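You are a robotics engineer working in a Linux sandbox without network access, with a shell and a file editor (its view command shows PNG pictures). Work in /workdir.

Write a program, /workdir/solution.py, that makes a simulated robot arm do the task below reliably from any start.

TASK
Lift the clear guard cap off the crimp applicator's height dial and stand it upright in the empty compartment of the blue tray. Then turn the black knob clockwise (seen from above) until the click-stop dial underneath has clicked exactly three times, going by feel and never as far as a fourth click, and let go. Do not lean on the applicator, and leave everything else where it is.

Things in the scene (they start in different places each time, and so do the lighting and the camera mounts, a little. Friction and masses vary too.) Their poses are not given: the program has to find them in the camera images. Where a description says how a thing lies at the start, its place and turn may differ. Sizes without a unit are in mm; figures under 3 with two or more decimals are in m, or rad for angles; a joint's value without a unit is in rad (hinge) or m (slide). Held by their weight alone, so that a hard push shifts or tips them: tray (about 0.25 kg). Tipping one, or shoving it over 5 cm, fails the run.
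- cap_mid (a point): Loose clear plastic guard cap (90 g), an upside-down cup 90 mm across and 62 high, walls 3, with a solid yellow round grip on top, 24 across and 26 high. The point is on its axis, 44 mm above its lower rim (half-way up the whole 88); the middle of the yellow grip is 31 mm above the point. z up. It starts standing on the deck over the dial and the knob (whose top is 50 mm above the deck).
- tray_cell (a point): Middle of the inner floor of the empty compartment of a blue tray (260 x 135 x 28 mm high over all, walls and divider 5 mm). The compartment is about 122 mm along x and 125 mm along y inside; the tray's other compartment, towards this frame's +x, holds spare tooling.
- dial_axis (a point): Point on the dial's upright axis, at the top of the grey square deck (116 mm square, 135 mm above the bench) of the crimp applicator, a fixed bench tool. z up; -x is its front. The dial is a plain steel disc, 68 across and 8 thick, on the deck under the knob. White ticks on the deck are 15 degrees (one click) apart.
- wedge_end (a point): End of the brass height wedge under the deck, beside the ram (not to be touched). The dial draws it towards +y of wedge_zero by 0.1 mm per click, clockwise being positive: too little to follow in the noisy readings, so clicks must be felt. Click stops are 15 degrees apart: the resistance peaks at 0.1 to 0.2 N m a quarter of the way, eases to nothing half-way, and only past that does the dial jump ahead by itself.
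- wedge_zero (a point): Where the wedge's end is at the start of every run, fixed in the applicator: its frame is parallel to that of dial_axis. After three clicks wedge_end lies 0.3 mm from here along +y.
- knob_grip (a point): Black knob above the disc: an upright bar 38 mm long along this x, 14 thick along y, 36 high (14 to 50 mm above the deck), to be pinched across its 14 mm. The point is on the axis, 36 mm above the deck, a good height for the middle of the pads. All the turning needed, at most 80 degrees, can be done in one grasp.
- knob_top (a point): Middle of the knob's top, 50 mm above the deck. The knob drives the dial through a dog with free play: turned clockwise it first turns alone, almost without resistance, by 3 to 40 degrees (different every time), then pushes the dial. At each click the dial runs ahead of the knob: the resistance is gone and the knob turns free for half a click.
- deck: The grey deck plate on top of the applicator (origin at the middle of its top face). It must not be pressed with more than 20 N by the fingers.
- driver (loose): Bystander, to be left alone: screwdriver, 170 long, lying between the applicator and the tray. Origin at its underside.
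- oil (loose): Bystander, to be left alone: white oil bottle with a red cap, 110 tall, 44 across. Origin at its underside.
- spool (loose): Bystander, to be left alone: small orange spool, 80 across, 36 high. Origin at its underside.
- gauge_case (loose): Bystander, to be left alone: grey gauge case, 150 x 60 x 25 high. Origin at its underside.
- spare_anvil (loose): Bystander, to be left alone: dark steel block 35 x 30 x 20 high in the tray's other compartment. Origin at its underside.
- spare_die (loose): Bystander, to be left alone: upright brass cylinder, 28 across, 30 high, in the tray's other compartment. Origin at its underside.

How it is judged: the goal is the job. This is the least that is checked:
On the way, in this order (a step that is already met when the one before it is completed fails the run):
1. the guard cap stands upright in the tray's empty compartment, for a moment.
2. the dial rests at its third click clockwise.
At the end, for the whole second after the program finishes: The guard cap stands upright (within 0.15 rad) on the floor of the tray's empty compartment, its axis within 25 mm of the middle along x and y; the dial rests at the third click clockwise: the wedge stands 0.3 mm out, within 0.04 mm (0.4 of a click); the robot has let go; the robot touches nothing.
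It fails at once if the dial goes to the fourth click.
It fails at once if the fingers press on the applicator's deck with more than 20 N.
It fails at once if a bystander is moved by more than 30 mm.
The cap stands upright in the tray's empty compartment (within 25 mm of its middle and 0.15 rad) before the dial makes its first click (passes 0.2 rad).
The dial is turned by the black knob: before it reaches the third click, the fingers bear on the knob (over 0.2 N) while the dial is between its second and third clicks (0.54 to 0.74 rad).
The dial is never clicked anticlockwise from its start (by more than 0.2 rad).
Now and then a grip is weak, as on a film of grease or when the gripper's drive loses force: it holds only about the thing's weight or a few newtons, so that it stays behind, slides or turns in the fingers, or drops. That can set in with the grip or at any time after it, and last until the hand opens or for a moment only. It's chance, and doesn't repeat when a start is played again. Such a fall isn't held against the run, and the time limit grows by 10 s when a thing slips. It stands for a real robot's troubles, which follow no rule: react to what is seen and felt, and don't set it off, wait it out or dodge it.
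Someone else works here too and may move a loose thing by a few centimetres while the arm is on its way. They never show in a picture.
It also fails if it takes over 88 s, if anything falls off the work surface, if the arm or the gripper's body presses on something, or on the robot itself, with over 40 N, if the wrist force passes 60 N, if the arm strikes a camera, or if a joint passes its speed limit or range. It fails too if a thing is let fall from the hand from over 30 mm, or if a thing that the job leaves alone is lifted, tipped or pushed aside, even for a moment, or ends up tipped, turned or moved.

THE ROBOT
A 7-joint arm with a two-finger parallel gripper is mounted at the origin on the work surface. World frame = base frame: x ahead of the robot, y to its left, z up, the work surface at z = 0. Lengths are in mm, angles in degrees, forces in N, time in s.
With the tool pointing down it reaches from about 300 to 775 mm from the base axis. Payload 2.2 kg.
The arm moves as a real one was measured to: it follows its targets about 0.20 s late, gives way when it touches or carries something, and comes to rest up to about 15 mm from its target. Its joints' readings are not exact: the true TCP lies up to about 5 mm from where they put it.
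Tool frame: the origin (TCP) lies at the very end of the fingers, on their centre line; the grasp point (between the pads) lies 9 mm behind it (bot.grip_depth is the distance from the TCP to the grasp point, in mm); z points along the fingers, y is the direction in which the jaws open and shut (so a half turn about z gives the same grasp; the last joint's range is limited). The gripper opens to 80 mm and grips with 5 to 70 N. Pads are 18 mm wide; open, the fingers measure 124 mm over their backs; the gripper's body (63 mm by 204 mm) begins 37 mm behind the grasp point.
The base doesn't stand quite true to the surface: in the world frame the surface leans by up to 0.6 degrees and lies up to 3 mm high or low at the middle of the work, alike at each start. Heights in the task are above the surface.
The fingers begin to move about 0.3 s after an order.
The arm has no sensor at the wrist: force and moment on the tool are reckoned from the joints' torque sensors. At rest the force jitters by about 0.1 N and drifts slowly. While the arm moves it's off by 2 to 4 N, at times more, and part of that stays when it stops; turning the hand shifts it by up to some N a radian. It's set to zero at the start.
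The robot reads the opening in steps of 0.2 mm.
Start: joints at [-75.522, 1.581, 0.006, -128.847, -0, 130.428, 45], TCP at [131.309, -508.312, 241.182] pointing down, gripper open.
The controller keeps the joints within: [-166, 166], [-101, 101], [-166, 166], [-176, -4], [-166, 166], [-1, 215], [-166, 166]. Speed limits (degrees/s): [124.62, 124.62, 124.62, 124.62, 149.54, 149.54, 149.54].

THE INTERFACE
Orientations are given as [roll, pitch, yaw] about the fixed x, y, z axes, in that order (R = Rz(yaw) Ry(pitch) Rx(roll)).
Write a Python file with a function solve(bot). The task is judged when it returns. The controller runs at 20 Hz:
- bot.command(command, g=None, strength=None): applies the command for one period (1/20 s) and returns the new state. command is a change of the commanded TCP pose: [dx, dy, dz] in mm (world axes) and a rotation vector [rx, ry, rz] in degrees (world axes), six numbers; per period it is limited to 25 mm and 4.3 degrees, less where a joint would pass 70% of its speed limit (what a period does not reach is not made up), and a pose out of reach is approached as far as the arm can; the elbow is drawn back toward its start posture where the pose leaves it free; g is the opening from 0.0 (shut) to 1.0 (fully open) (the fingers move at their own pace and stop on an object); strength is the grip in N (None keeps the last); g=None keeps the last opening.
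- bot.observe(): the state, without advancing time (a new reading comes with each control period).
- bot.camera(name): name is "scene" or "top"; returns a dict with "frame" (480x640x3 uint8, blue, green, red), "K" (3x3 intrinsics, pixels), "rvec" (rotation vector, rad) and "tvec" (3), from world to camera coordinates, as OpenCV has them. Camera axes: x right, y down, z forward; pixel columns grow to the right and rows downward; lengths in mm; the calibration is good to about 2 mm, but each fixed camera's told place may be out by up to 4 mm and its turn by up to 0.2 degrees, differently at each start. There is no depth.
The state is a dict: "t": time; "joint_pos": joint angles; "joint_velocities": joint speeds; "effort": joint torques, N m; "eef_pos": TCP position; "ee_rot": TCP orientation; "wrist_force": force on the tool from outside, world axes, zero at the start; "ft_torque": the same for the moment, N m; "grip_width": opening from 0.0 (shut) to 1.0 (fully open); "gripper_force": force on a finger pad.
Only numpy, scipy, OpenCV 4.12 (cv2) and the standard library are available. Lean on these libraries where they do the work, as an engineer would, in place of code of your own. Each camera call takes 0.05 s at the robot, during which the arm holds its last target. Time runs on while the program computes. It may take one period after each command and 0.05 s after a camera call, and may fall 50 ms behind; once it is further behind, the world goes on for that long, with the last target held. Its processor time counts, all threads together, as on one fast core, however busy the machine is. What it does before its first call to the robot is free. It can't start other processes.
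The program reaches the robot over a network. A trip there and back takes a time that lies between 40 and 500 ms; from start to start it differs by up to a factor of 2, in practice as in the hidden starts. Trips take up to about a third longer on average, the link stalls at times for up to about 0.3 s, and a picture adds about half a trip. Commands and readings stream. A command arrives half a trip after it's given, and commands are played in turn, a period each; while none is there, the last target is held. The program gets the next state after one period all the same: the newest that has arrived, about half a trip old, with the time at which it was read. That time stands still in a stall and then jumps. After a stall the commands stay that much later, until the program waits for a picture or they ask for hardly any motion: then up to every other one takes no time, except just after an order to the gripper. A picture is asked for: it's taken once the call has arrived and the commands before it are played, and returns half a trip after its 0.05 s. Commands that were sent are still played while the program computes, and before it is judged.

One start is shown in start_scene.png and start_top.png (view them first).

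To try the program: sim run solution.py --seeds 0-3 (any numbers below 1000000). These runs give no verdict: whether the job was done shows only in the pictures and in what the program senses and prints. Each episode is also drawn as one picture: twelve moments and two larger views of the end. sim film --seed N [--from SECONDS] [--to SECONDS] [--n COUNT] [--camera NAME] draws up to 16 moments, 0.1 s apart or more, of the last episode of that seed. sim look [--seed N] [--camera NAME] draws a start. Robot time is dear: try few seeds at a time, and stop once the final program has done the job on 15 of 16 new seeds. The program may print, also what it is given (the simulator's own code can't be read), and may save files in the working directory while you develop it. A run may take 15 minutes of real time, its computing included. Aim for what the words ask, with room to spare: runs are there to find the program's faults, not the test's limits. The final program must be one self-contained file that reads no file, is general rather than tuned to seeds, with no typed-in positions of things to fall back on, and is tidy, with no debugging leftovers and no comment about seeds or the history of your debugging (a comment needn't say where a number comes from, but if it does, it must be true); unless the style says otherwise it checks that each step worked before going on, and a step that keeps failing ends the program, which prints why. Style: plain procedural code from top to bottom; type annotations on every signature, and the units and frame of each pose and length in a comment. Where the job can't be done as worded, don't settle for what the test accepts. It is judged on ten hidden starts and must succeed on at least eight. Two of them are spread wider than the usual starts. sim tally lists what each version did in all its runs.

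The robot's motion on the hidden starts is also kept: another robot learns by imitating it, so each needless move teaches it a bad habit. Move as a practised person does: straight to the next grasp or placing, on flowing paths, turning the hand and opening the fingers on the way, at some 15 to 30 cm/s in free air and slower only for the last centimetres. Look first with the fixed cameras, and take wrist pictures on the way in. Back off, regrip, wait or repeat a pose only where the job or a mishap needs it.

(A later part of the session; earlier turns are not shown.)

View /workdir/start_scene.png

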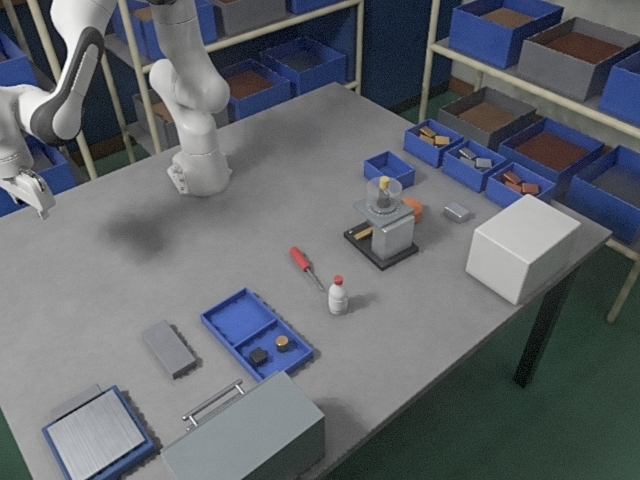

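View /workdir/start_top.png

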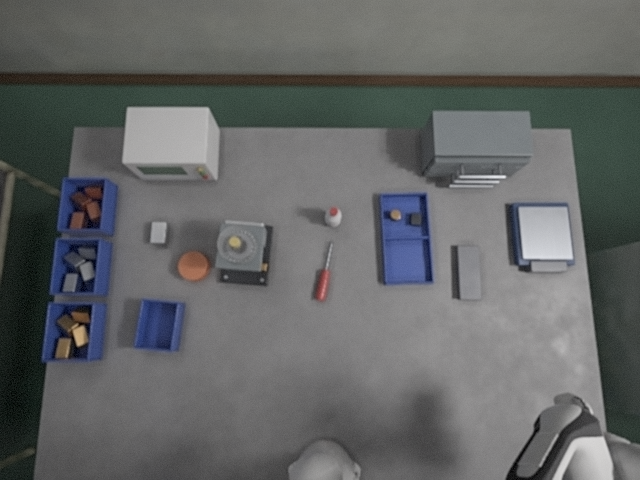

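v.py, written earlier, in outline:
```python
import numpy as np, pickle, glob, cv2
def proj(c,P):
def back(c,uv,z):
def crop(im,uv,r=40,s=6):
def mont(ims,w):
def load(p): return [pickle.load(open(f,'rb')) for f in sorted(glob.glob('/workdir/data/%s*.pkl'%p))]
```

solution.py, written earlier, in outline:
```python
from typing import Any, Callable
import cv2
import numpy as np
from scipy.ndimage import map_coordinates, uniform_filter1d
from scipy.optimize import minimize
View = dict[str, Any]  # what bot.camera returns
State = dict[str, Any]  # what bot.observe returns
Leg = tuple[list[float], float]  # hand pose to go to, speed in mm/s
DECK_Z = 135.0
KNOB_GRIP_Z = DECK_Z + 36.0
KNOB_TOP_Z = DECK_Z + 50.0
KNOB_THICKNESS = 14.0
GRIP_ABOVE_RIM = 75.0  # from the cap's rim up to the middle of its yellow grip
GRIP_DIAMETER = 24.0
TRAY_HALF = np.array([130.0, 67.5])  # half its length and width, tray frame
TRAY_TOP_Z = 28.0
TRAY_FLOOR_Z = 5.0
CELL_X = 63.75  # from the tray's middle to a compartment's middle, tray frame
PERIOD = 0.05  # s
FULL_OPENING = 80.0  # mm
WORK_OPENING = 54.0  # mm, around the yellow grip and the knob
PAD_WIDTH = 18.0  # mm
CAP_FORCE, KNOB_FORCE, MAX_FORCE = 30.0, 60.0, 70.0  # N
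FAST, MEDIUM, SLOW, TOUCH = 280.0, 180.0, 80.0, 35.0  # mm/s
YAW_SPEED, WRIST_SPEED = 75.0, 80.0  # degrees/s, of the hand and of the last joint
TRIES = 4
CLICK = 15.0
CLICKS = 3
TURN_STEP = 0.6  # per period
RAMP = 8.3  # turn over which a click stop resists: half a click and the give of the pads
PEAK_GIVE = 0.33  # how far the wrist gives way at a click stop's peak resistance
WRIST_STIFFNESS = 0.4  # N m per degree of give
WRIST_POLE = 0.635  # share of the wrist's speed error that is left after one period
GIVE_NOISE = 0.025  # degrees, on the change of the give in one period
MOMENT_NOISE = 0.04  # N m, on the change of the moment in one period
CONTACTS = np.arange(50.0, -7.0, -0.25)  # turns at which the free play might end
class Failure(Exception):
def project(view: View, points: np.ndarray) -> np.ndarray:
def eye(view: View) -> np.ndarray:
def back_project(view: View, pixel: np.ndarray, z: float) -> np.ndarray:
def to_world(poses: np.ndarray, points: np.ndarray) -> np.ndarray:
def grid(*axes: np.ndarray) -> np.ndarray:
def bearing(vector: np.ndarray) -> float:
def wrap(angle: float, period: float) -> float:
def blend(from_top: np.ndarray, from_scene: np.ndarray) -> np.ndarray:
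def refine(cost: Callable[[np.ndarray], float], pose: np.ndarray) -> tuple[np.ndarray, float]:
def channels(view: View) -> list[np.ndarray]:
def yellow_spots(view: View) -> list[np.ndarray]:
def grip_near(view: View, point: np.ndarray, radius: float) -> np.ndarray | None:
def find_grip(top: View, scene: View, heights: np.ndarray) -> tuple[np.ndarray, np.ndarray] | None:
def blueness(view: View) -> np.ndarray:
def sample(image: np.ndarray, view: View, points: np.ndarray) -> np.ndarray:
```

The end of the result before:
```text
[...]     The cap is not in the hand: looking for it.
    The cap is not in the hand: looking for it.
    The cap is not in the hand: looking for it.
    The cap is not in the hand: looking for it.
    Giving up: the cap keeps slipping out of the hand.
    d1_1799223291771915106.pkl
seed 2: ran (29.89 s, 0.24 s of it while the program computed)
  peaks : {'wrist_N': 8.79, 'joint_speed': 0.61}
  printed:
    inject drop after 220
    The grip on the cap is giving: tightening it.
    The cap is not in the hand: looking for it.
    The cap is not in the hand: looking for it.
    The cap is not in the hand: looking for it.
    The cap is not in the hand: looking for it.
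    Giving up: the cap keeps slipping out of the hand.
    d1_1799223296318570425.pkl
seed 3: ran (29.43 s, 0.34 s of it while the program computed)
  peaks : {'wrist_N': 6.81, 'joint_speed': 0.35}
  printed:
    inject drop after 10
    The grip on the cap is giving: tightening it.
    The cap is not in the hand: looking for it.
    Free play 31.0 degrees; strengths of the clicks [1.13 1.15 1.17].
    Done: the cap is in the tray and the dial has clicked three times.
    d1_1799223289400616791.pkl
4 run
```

```bash
cd /workdir; cat > t17.py <<'E'
from v import *
from solution import *
import sys
np.set_printoptions(suppress=True,linewidth=200)
for n,k in enumerate(sys.argv[1:]):
  L,P=pickle.load(open(glob.glob('data/*%s.pkl'%k)[0],'rb'))
  c=np.array([l[0] for l in L]);i=np.where((abs(c[:,:3]).sum(1)==0)&(abs(c[:,5]+.6)<1e-6))[0];a,b=i[0],i[-1]+12
  S=[l[3] for l in L[a:b]];g=lambda k:np.array([s[k] for s in S]);t=g('t');y=-np.unwrap(g('ee_rot')[:,2],period=360);y-=y[0];d=np.diff(g('joint_pos')[:,6],prepend=g('joint_pos')[0,6])
  cv2.imwrite('pics/p%d.png'%n,plot(t,[('turn',np.c_[y,y-[knob_lag(s) for s in S],-np.cumsum(c[a:b,5])]),('give',np.clip(.6-(d-.635*np.roll(d,1))/.365,-.25,.25)),('Tz',g('ft_torque')[:,2]),('w',np.clip(g('grip_width')*80,13,20)),('gf',g('gripper_force'))],H=170))
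  w=np.array([[l[3]['t'],width(l[3]),l[3]['gripper_force'],*l[3]['eef_pos']] for l in L[:a]]);k=np.where((w[:,2]<15)&(np.maximum.accumulate(w[:,2])>25))[0][0];print(w[k-2:k+8].round(1))
E
python3 t17.py 49575 29970; cp pics/$(ls -t pics | grep 'film_.*_1.png' | head -1) pics/f.png;  cp pics/$(ls -t pics | grep 'film_.*_0.png' | head -1) pics/g.png; cp pics/$(ls -t pics | grep 'film_.*_2.png' | head -1) pics/h.png
```

View /workdir/pics/p0.png

View /workdir/pics/p1.png

View /workdir/pics/f.png

View /workdir/pics/g.png

View /workdir/pics/h.png

```text
[[  4.9  23.2  30.  534.2 -90.2 207.4]
 [  4.9  23.2  22.5 534.3 -90.2 207.5]
 [  5.   23.4  12.5 534.3 -90.3 207.4]
 [  5.   23.6  11.7 534.3 -90.3 207.4]
 [  5.1  23.6  11.6 534.3 -90.3 207.4]
 [  5.1  23.6  11.6 534.4 -90.4 207.6]
 [  5.2  23.4  11.6 534.4 -90.6 208. ]
 [  5.2  23.4  11.6 534.6 -90.8 208.8]
 [  5.3  23.4  11.6 535.3 -91.  210.5]
 [  5.3  23.4  11.6 535.9 -91.3 213.7]]
[[  10.6   23.2   30.   426.4 -243.2   76.3]
 [  10.7   23.2   30.   427.3 -243.5   76.5]
 [  11.1   28.     0.   428.5 -244.3   76.1]
 [  11.1   32.4    0.   428.4 -244.2   75.6]
 [  11.2   37.1    0.   428.4 -244.2   75.1]
 [  11.2   42.1    0.   428.4 -244.2   74.6]
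 [  11.3   47.     0.   428.4 -244.1   74.2]
 [  11.3   51.4    0.   428.5 -244.1   74. ]
 [  11.4   53.     0.   428.6 -244.1   73.8]
 [  11.4   53.8    0.   428.7 -244.1   73.8]]
```

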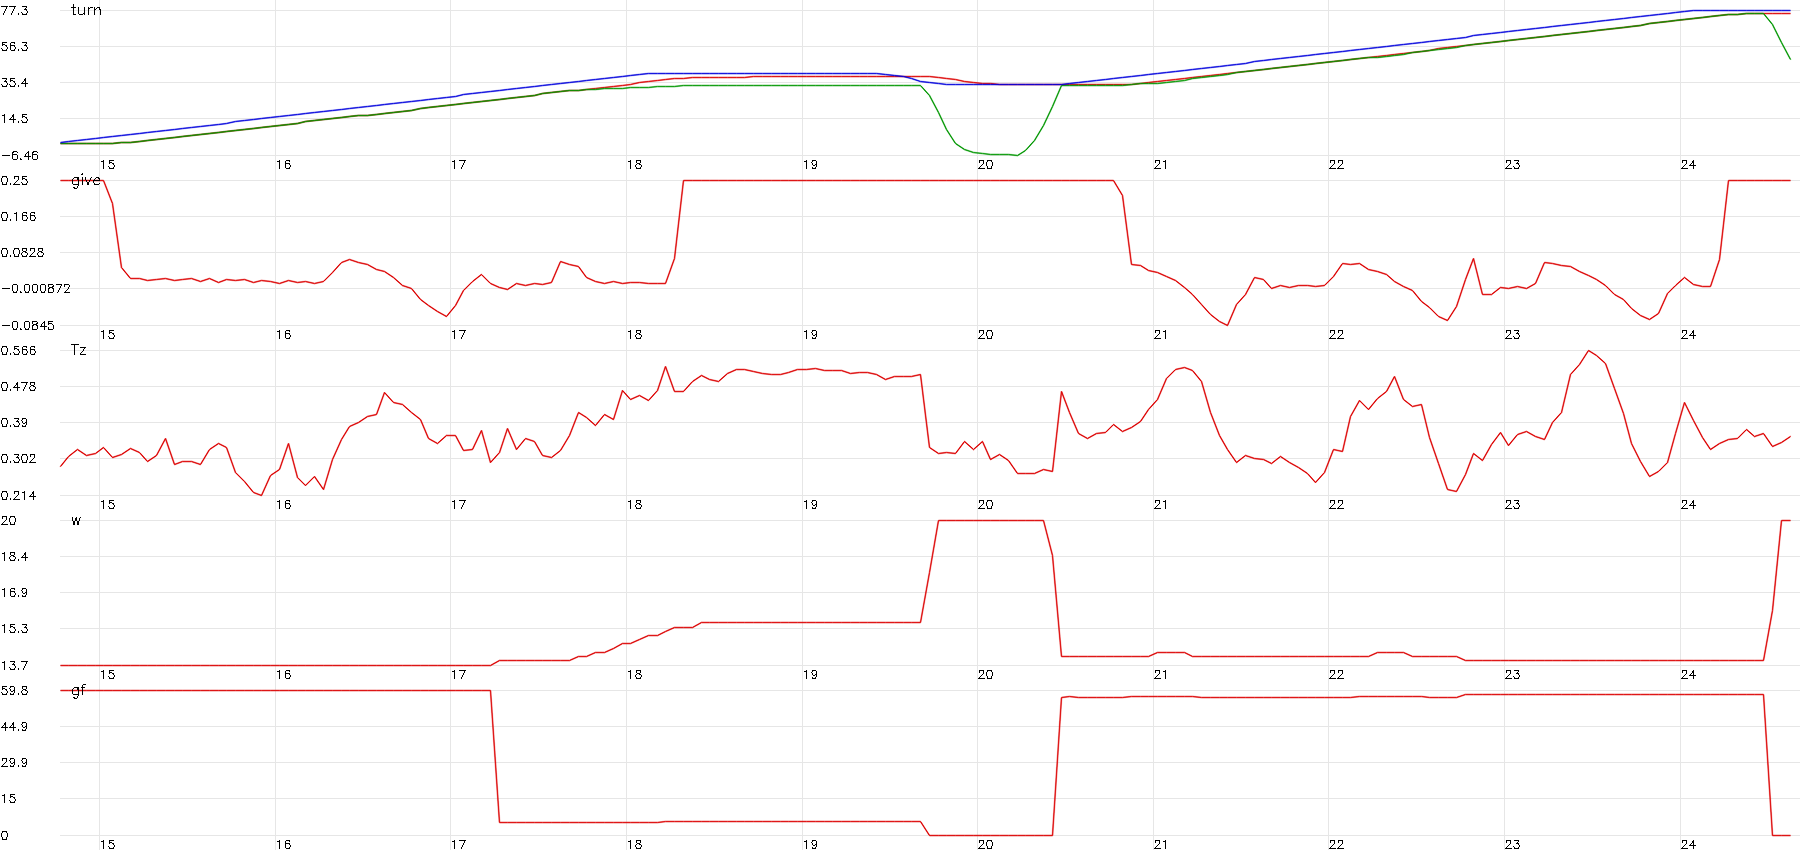

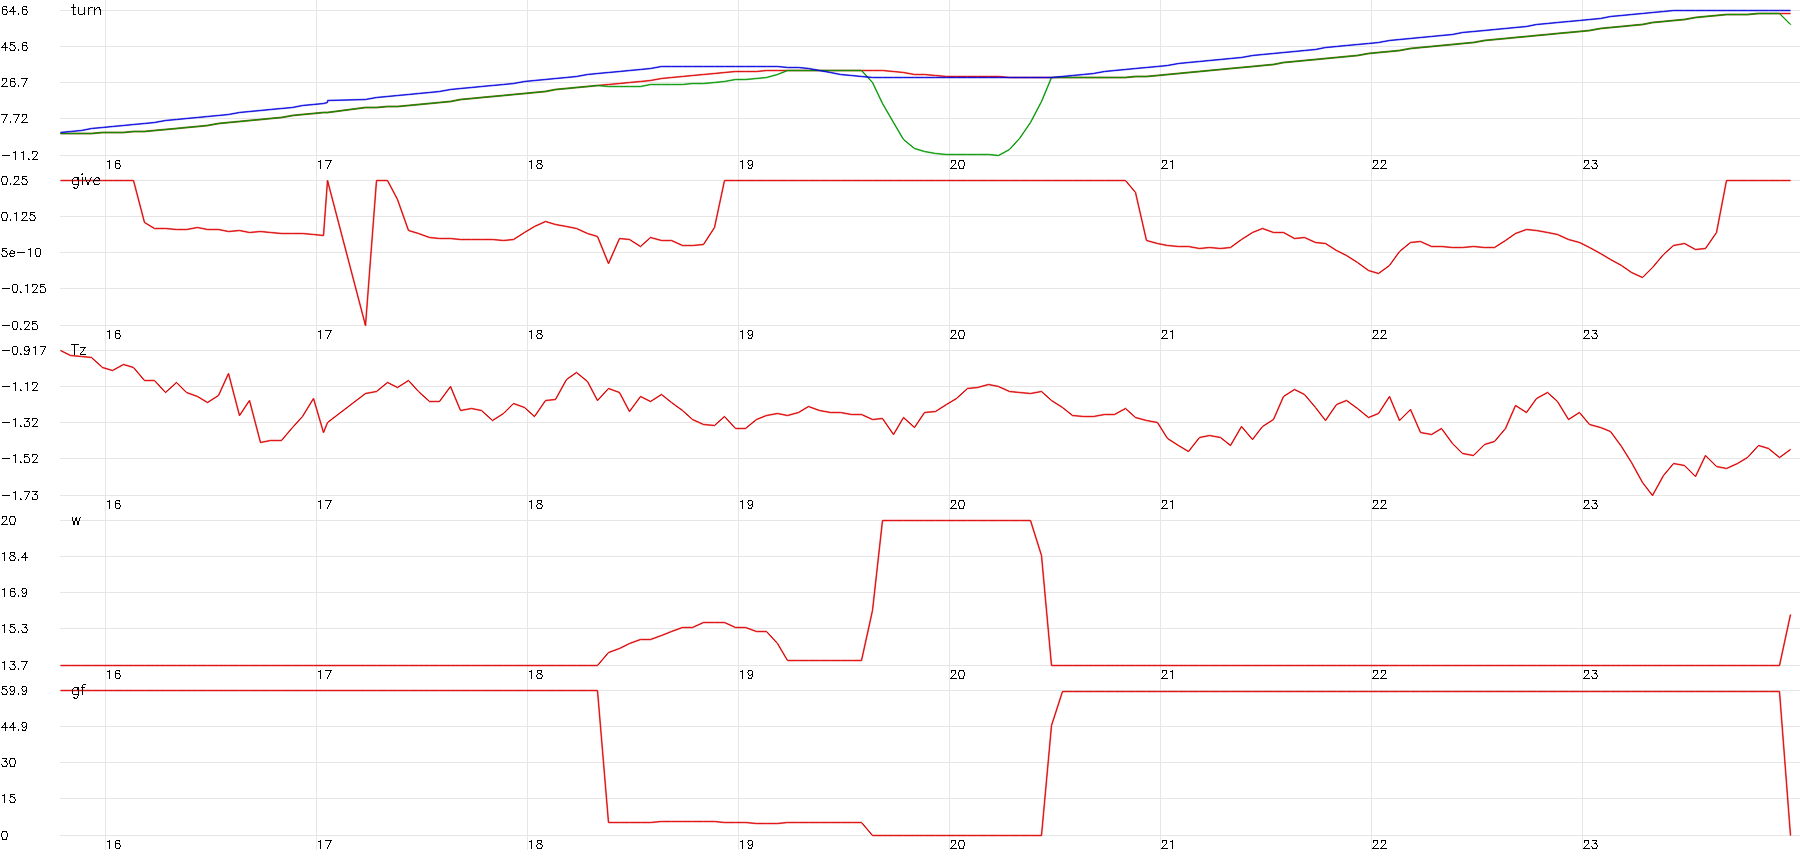

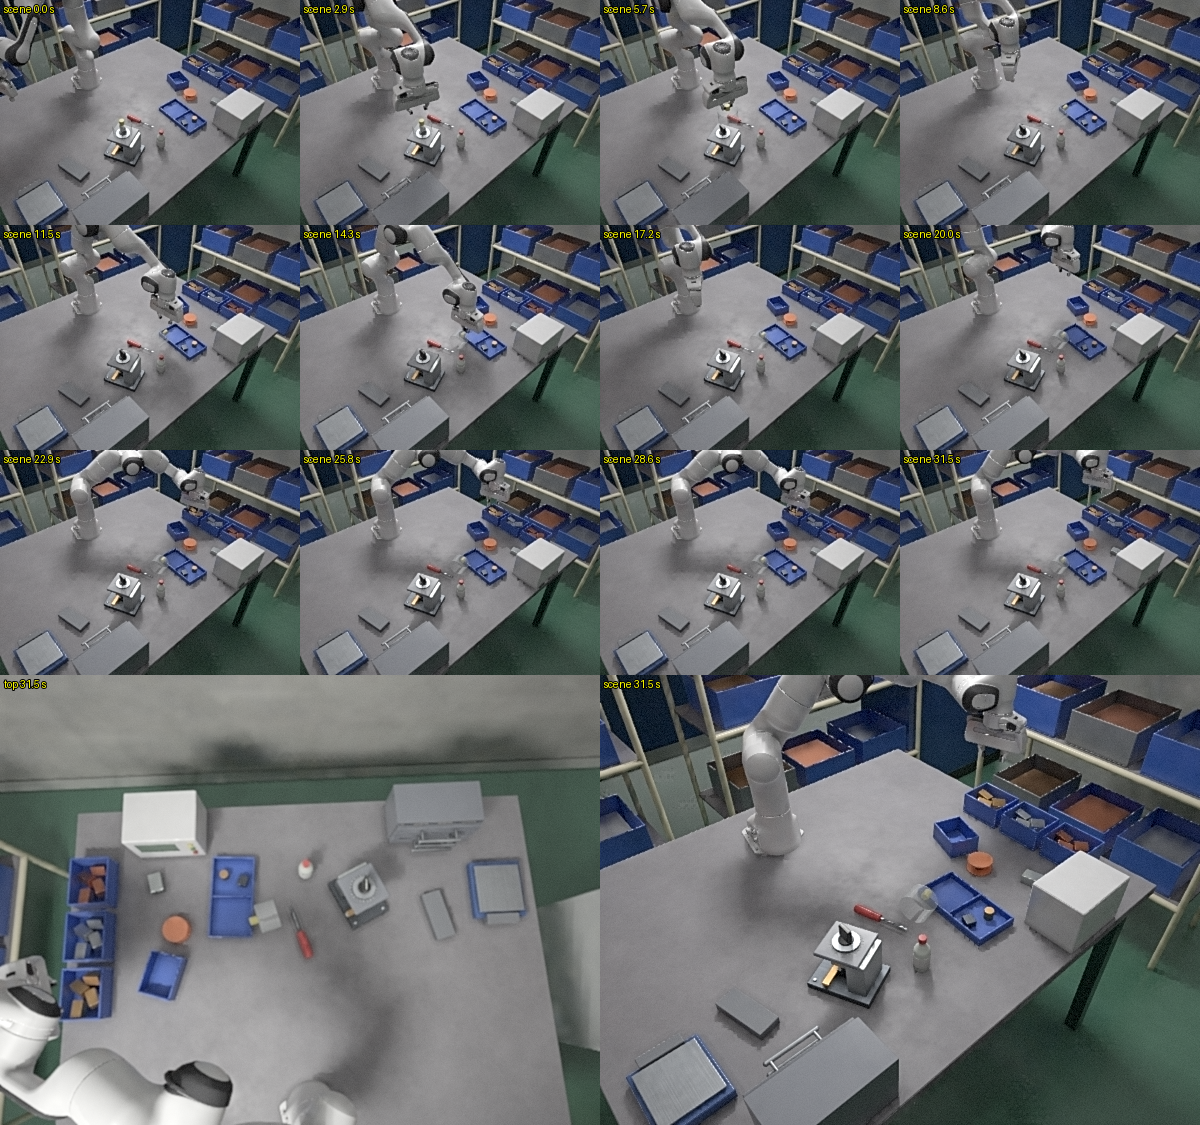

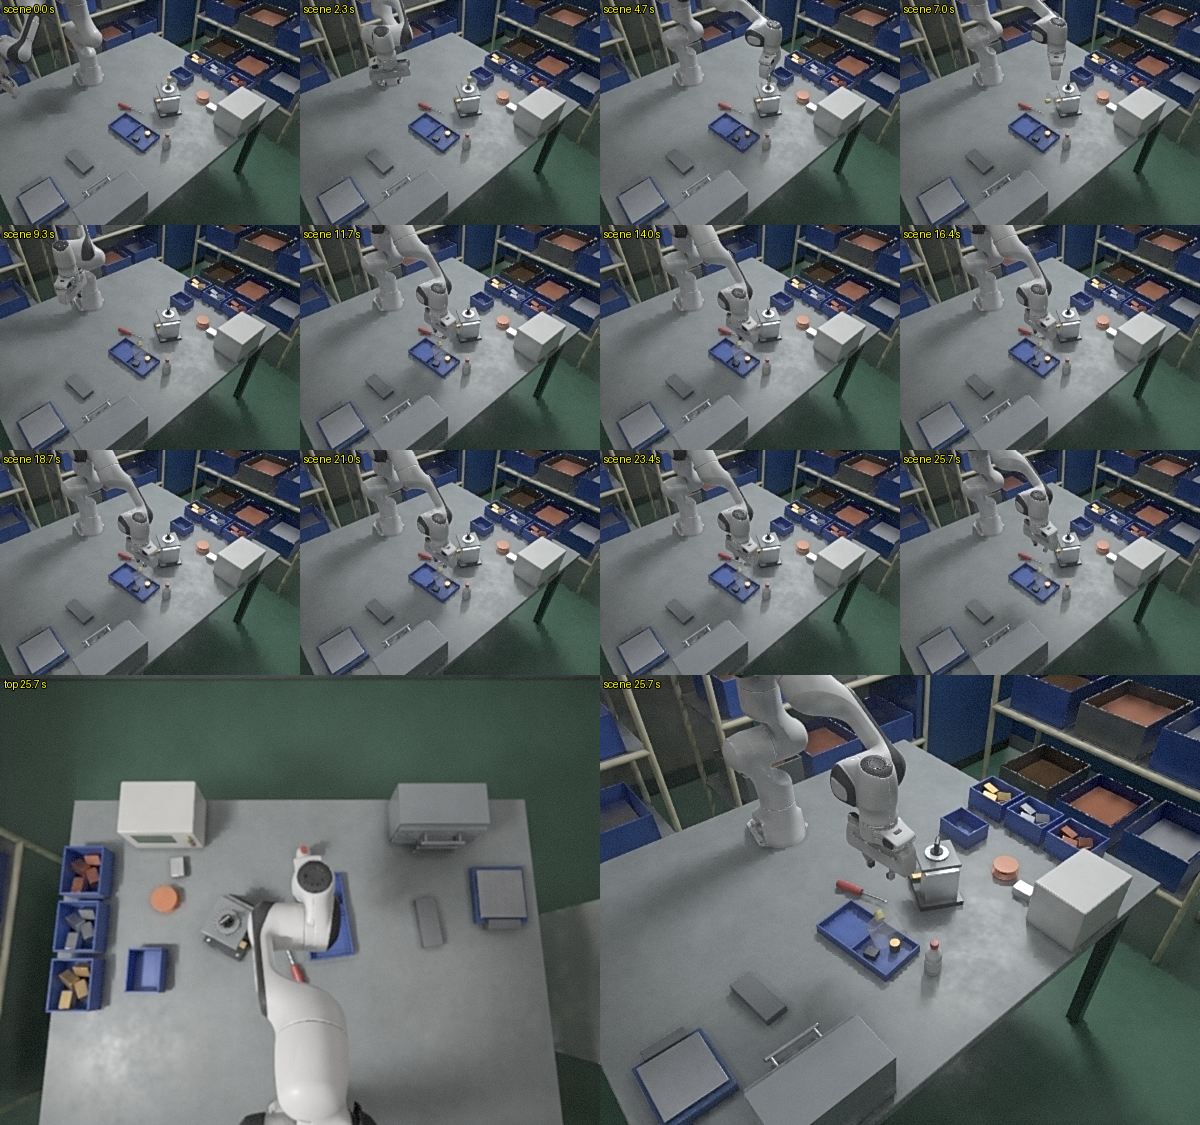

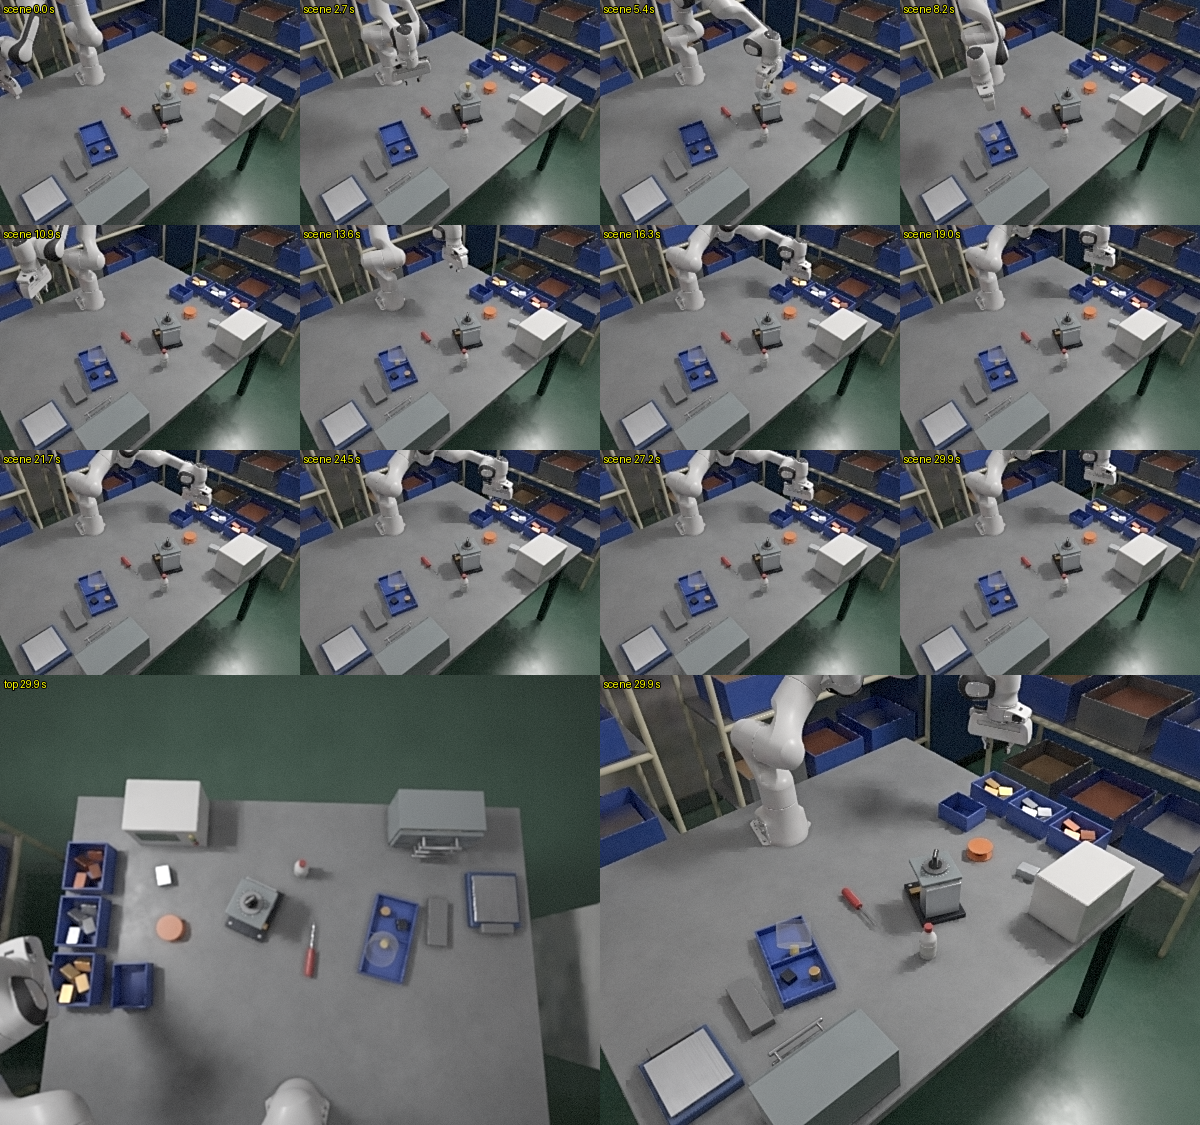

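```bash
cd /workdir; cat > t18.py <<'E'
from v import *
from solution import *
np.set_printoptions(suppress=True,linewidth=200)
V=[(d['top'][0],d['scene'][0]) for d in D]+[(P[0][2],P[1][2]) for L,P in load('s2')[-2:]]
for t,s in V:
  g,b=find_grip(t,s,np.array([210.]))
  for v in (t,s):
    B,G,R=[cv2.GaussianBlur(c,(0,0),1.5) for c in channels(v)];w=[np.median(c[160:400:4,160:480:4]) for c in (B,G,R)];B=B*w[1]/w[0];R=R*w[1]/w[2];o=[]
    for p in yellow_spots(v):
      i=tuple(p.round().astype(int)[::-1]);q=back_project(v,p,210)
      if abs(q[1])<700 and q[0]>100: o.append((np.linalg.norm(q-g)>20,'(%d,%d) c%d h%.2f'%(q[0],q[1],G[i]-B[i],(R[i]-G[i])/(G[i]-B[i]))))
    print(' | '.join(x[1] for x in sorted(o)))
L,P=pickle.load(open(glob.glob('data/*49575.pkl')[0],'rb'))
w=np.array([[l[3]['t'],width(l[3]),l[3]['gripper_force'],*l[3]['eef_pos'],l[3]['wrist_force'][2]] for l in L]);print(w[(w[:,0]>4.6)&(w[:,0]<10.5)][::4].round(1))
for tag in('k1','d1'):
 for L,P in load(tag):
  t,s=P[-2][2],P[-1][2];r=search_tray(P[0][2]);o=[]
  for v in (t,s):
    tr=fit_tray(v,r)
    if tr is not None: p=cell_middle(tr)+[0,0,75];g=grip_near(v,p,40);o.append(None if g is None else (g-p).round(1))
  print(tag,o)
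E
python3 t18.py
```

```text
(612,-170) c59 h0.06 | (310,600) c31 h0.71 | (343,569) c34 h0.73 | (531,-115) c26 h0.66 | (736,312) c29 h-0.11
(614,-176) c47 h0.08 | (1079,417) c21 h0.06 | (497,459) c33 h0.78 | (728,-293) c60 h0.46 | (816,89) c40 h0.67
(529,207) c53 h0.25 | (320,594) c43 h0.66 | (457,151) c32 h0.70 | (591,-29) c29 h0.76 | (745,307) c26 h0.16
(513,214) c42 h0.26 | (480,480) c51 h0.66 | (607,49) c43 h0.68 | (737,-131) c56 h0.66
(580,146) c47 h0.33 | (321,599) c59 h0.24 | (360,578) c39 h0.78 | (747,309) c21 h0.28
(571,150) c54 h0.30 | (500,474) c54 h0.48 | (665,-7) c27 h0.66 | (708,-323) c40 h0.68 | (781,453) c30 h0.45
(555,-125) c47 h0.42 | (319,592) c45 h0.63 | (396,559) c29 h0.87 | (615,250) c44 h0.66 | (744,304) c16 h0.34
(553,-121) c55 h0.40 | (344,590) c20 h-0.02 | (503,462) c42 h0.61 | (663,-241) c27 h0.60 | (774,127) c26 h0.64
(659,121) c49 h0.36 | (314,590) c29 h0.68 | (348,564) c33 h0.70 | (567,74) c19 h0.69 | (574,-230) c26 h0.76 | (736,302) c25 h0.23
(651,129) c53 h0.35 | (1089,447) c20 h0.31 | (489,472) c28 h0.73 | (730,-24) c28 h0.66 | (735,-325) c53 h0.64
(579,-265) c47 h0.32 | (317,596) c46 h0.57 | (526,-172) c21 h0.61 | (678,200) c27 h0.67 | (739,306) c23 h0.12
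(576,-265) c56 h0.31 | (491,464) c45 h0.43 | (668,-365) c32 h0.56 | (834,76) c38 h0.01
(639,262) c45 h0.29 | (316,588) c24 h0.64 | (345,556) c35 h0.63 | (570,186) c18 h0.70 | (739,303) c23 h0.18
(637,266) c50 h0.35 | (491,465) c19 h0.78 | (693,-287) c52 h0.62 | (727,86) c25 h0.67
(589,339) c53 h0.22 | (320,593) c29 h0.65 | (357,570) c27 h0.69 | (540,245) c24 h0.65 | (599,-144) c29 h0.75 | (744,303) c28 h0.10
(594,333) c54 h0.19 | (511,452) c27 h0.68 | (708,135) c24 h0.64 | (769,-254) c34 h0.67
(645,-270) c42 h0.40 | (320,596) c40 h0.59 | (353,566) c30 h0.63 | (565,-196) c25 h0.64 | (744,307) c21 h0.13
(634,-266) c49 h0.37 | (491,471) c45 h0.42 | (739,-363) c34 h0.55 | (823,49) c45 h-0.00
(533,-91) c52 h0.20 | (312,588) c34 h0.51 | (642,145) c45 h0.52
(529,-85) c60 h0.21 | (498,462) c25 h0.64 | (631,-213) c28 h0.51 | (803,27) c30 h0.52
(516,168) c52 h0.08 | (320,593) c32 h0.65 | (358,571) c29 h0.75 | (452,111) c23 h0.62 | (744,304) c25 h0.03
(514,173) c40 h0.10 | (1080,441) c19 h0.22 | (495,470) c37 h0.69 | (616,11) c53 h0.14 | (761,-271) c66 h0.44
(473,187) c54 h0.12 | (311,592) c30 h0.68 | (339,560) c32 h0.70 | (737,305) c27 h0.08
(469,186) c57 h0.11 | (486,464) c30 h0.75 | (756,-261) c41 h0.66
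(502,-113) c42 h0.35 | (321,596) c50 h0.67 | (359,574) c33 h0.74 | (545,225) c37 h0.74 | (746,308) c17 h0.35
(496,-111) c51 h0.31 | (499,465) c43 h0.65 | (607,-230) c26 h0.68 | (703,107) c36 h0.72
(458,-144) c49 h0.23 | (318,594) c30 h0.86 | (352,567) c33 h0.88 | (745,307) c25 h0.19
(462,-147) c57 h0.23 | (505,460) c25 h0.94 | (570,-257) c27 h0.88
[[  4.6  33.5   0.  534.  -89.9 207.6   0.5]
 [  4.8  23.2  30.  534.2 -90.2 207.5   3.4]
 [  5.   23.6  11.7 534.3 -90.3 207.4   2.5]
 [  5.2  23.4  11.6 534.6 -90.8 208.8  -0.7]
 [  5.4  23.4  11.6 537.1 -92.1 225.   -2.7]
 [  5.6  23.4  11.6 538.8 -91.3 259.5  -0.2]
 [  5.8  23.4  11.6 539.8 -73.5 281.1  -0.1]
 [  6.   23.4  11.6 542.5 -38.6 282.7   0.5]
 [  6.2  23.4  11.6 543.4  -1.4 277.4  -0.9]
 [  6.4  23.4  11.6 544.7  33.3 262.2   0.3]
 [  6.6  23.4  11.6 546.7  67.9 243.    0.9]
 [  6.8  23.4  11.6 547.3  98.7 222.7   0.4]
 [  7.   23.4  11.6 549.8 111.5 196.6  -0.4]
 [  7.2  23.4  11.6 551.3 108.8 162.8  -0.1]
 [  7.4  23.4  11.6 551.6 107.2 132.5  -0.5]
 [  7.7  23.4  11.6 551.8 108.2 118.6   0.1]
 [  7.9  23.4  11.6 552.3 107.9 118.4   0.4]
 [  8.1  23.4  11.6 552.9 107.8 112.   -1. ]
 [  8.3  23.4  11.6 552.4 107.9  97.1   0.2]
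 [  8.5  23.4  11.6 551.4 107.8  83.4   0.3]
 [  8.7  23.6  11.6 551.1 107.7  76.8   0.8]
 [  9.3  39.9   0.  552.2 107.7  76.8  -0.5]
 [  9.5  53.6   0.  552.5 107.4  76.8  -0.2]
 [  9.7  53.9   0.  554.7 107.9  78.5   0.2]
 [  9.9  53.9   0.  560.4 108.5  93.7  -0.9]
 [ 10.1  53.9   0.  563.8 108.  128.8  -0.5]
 [ 10.3  53.9   0.  563.5 105.4 158.6   1.1]]
k1 [array([-2.9,  3.2,  0. ]), array([-4.4,  6.7,  0. ])]
k1 [array([-2.1,  4.8,  0. ]), array([-8.6,  8. , -0. ])]
k1 [array([-4.6,  2.2,  0. ]), array([-11.2,   4. ,   0. ])]
d1 [array([ 0.2, -2.2,  0. ]), array([-6.4, -0.3,  0. ])]
d1 [None, None]
d1 [None, None]
d1 [None, None]
```

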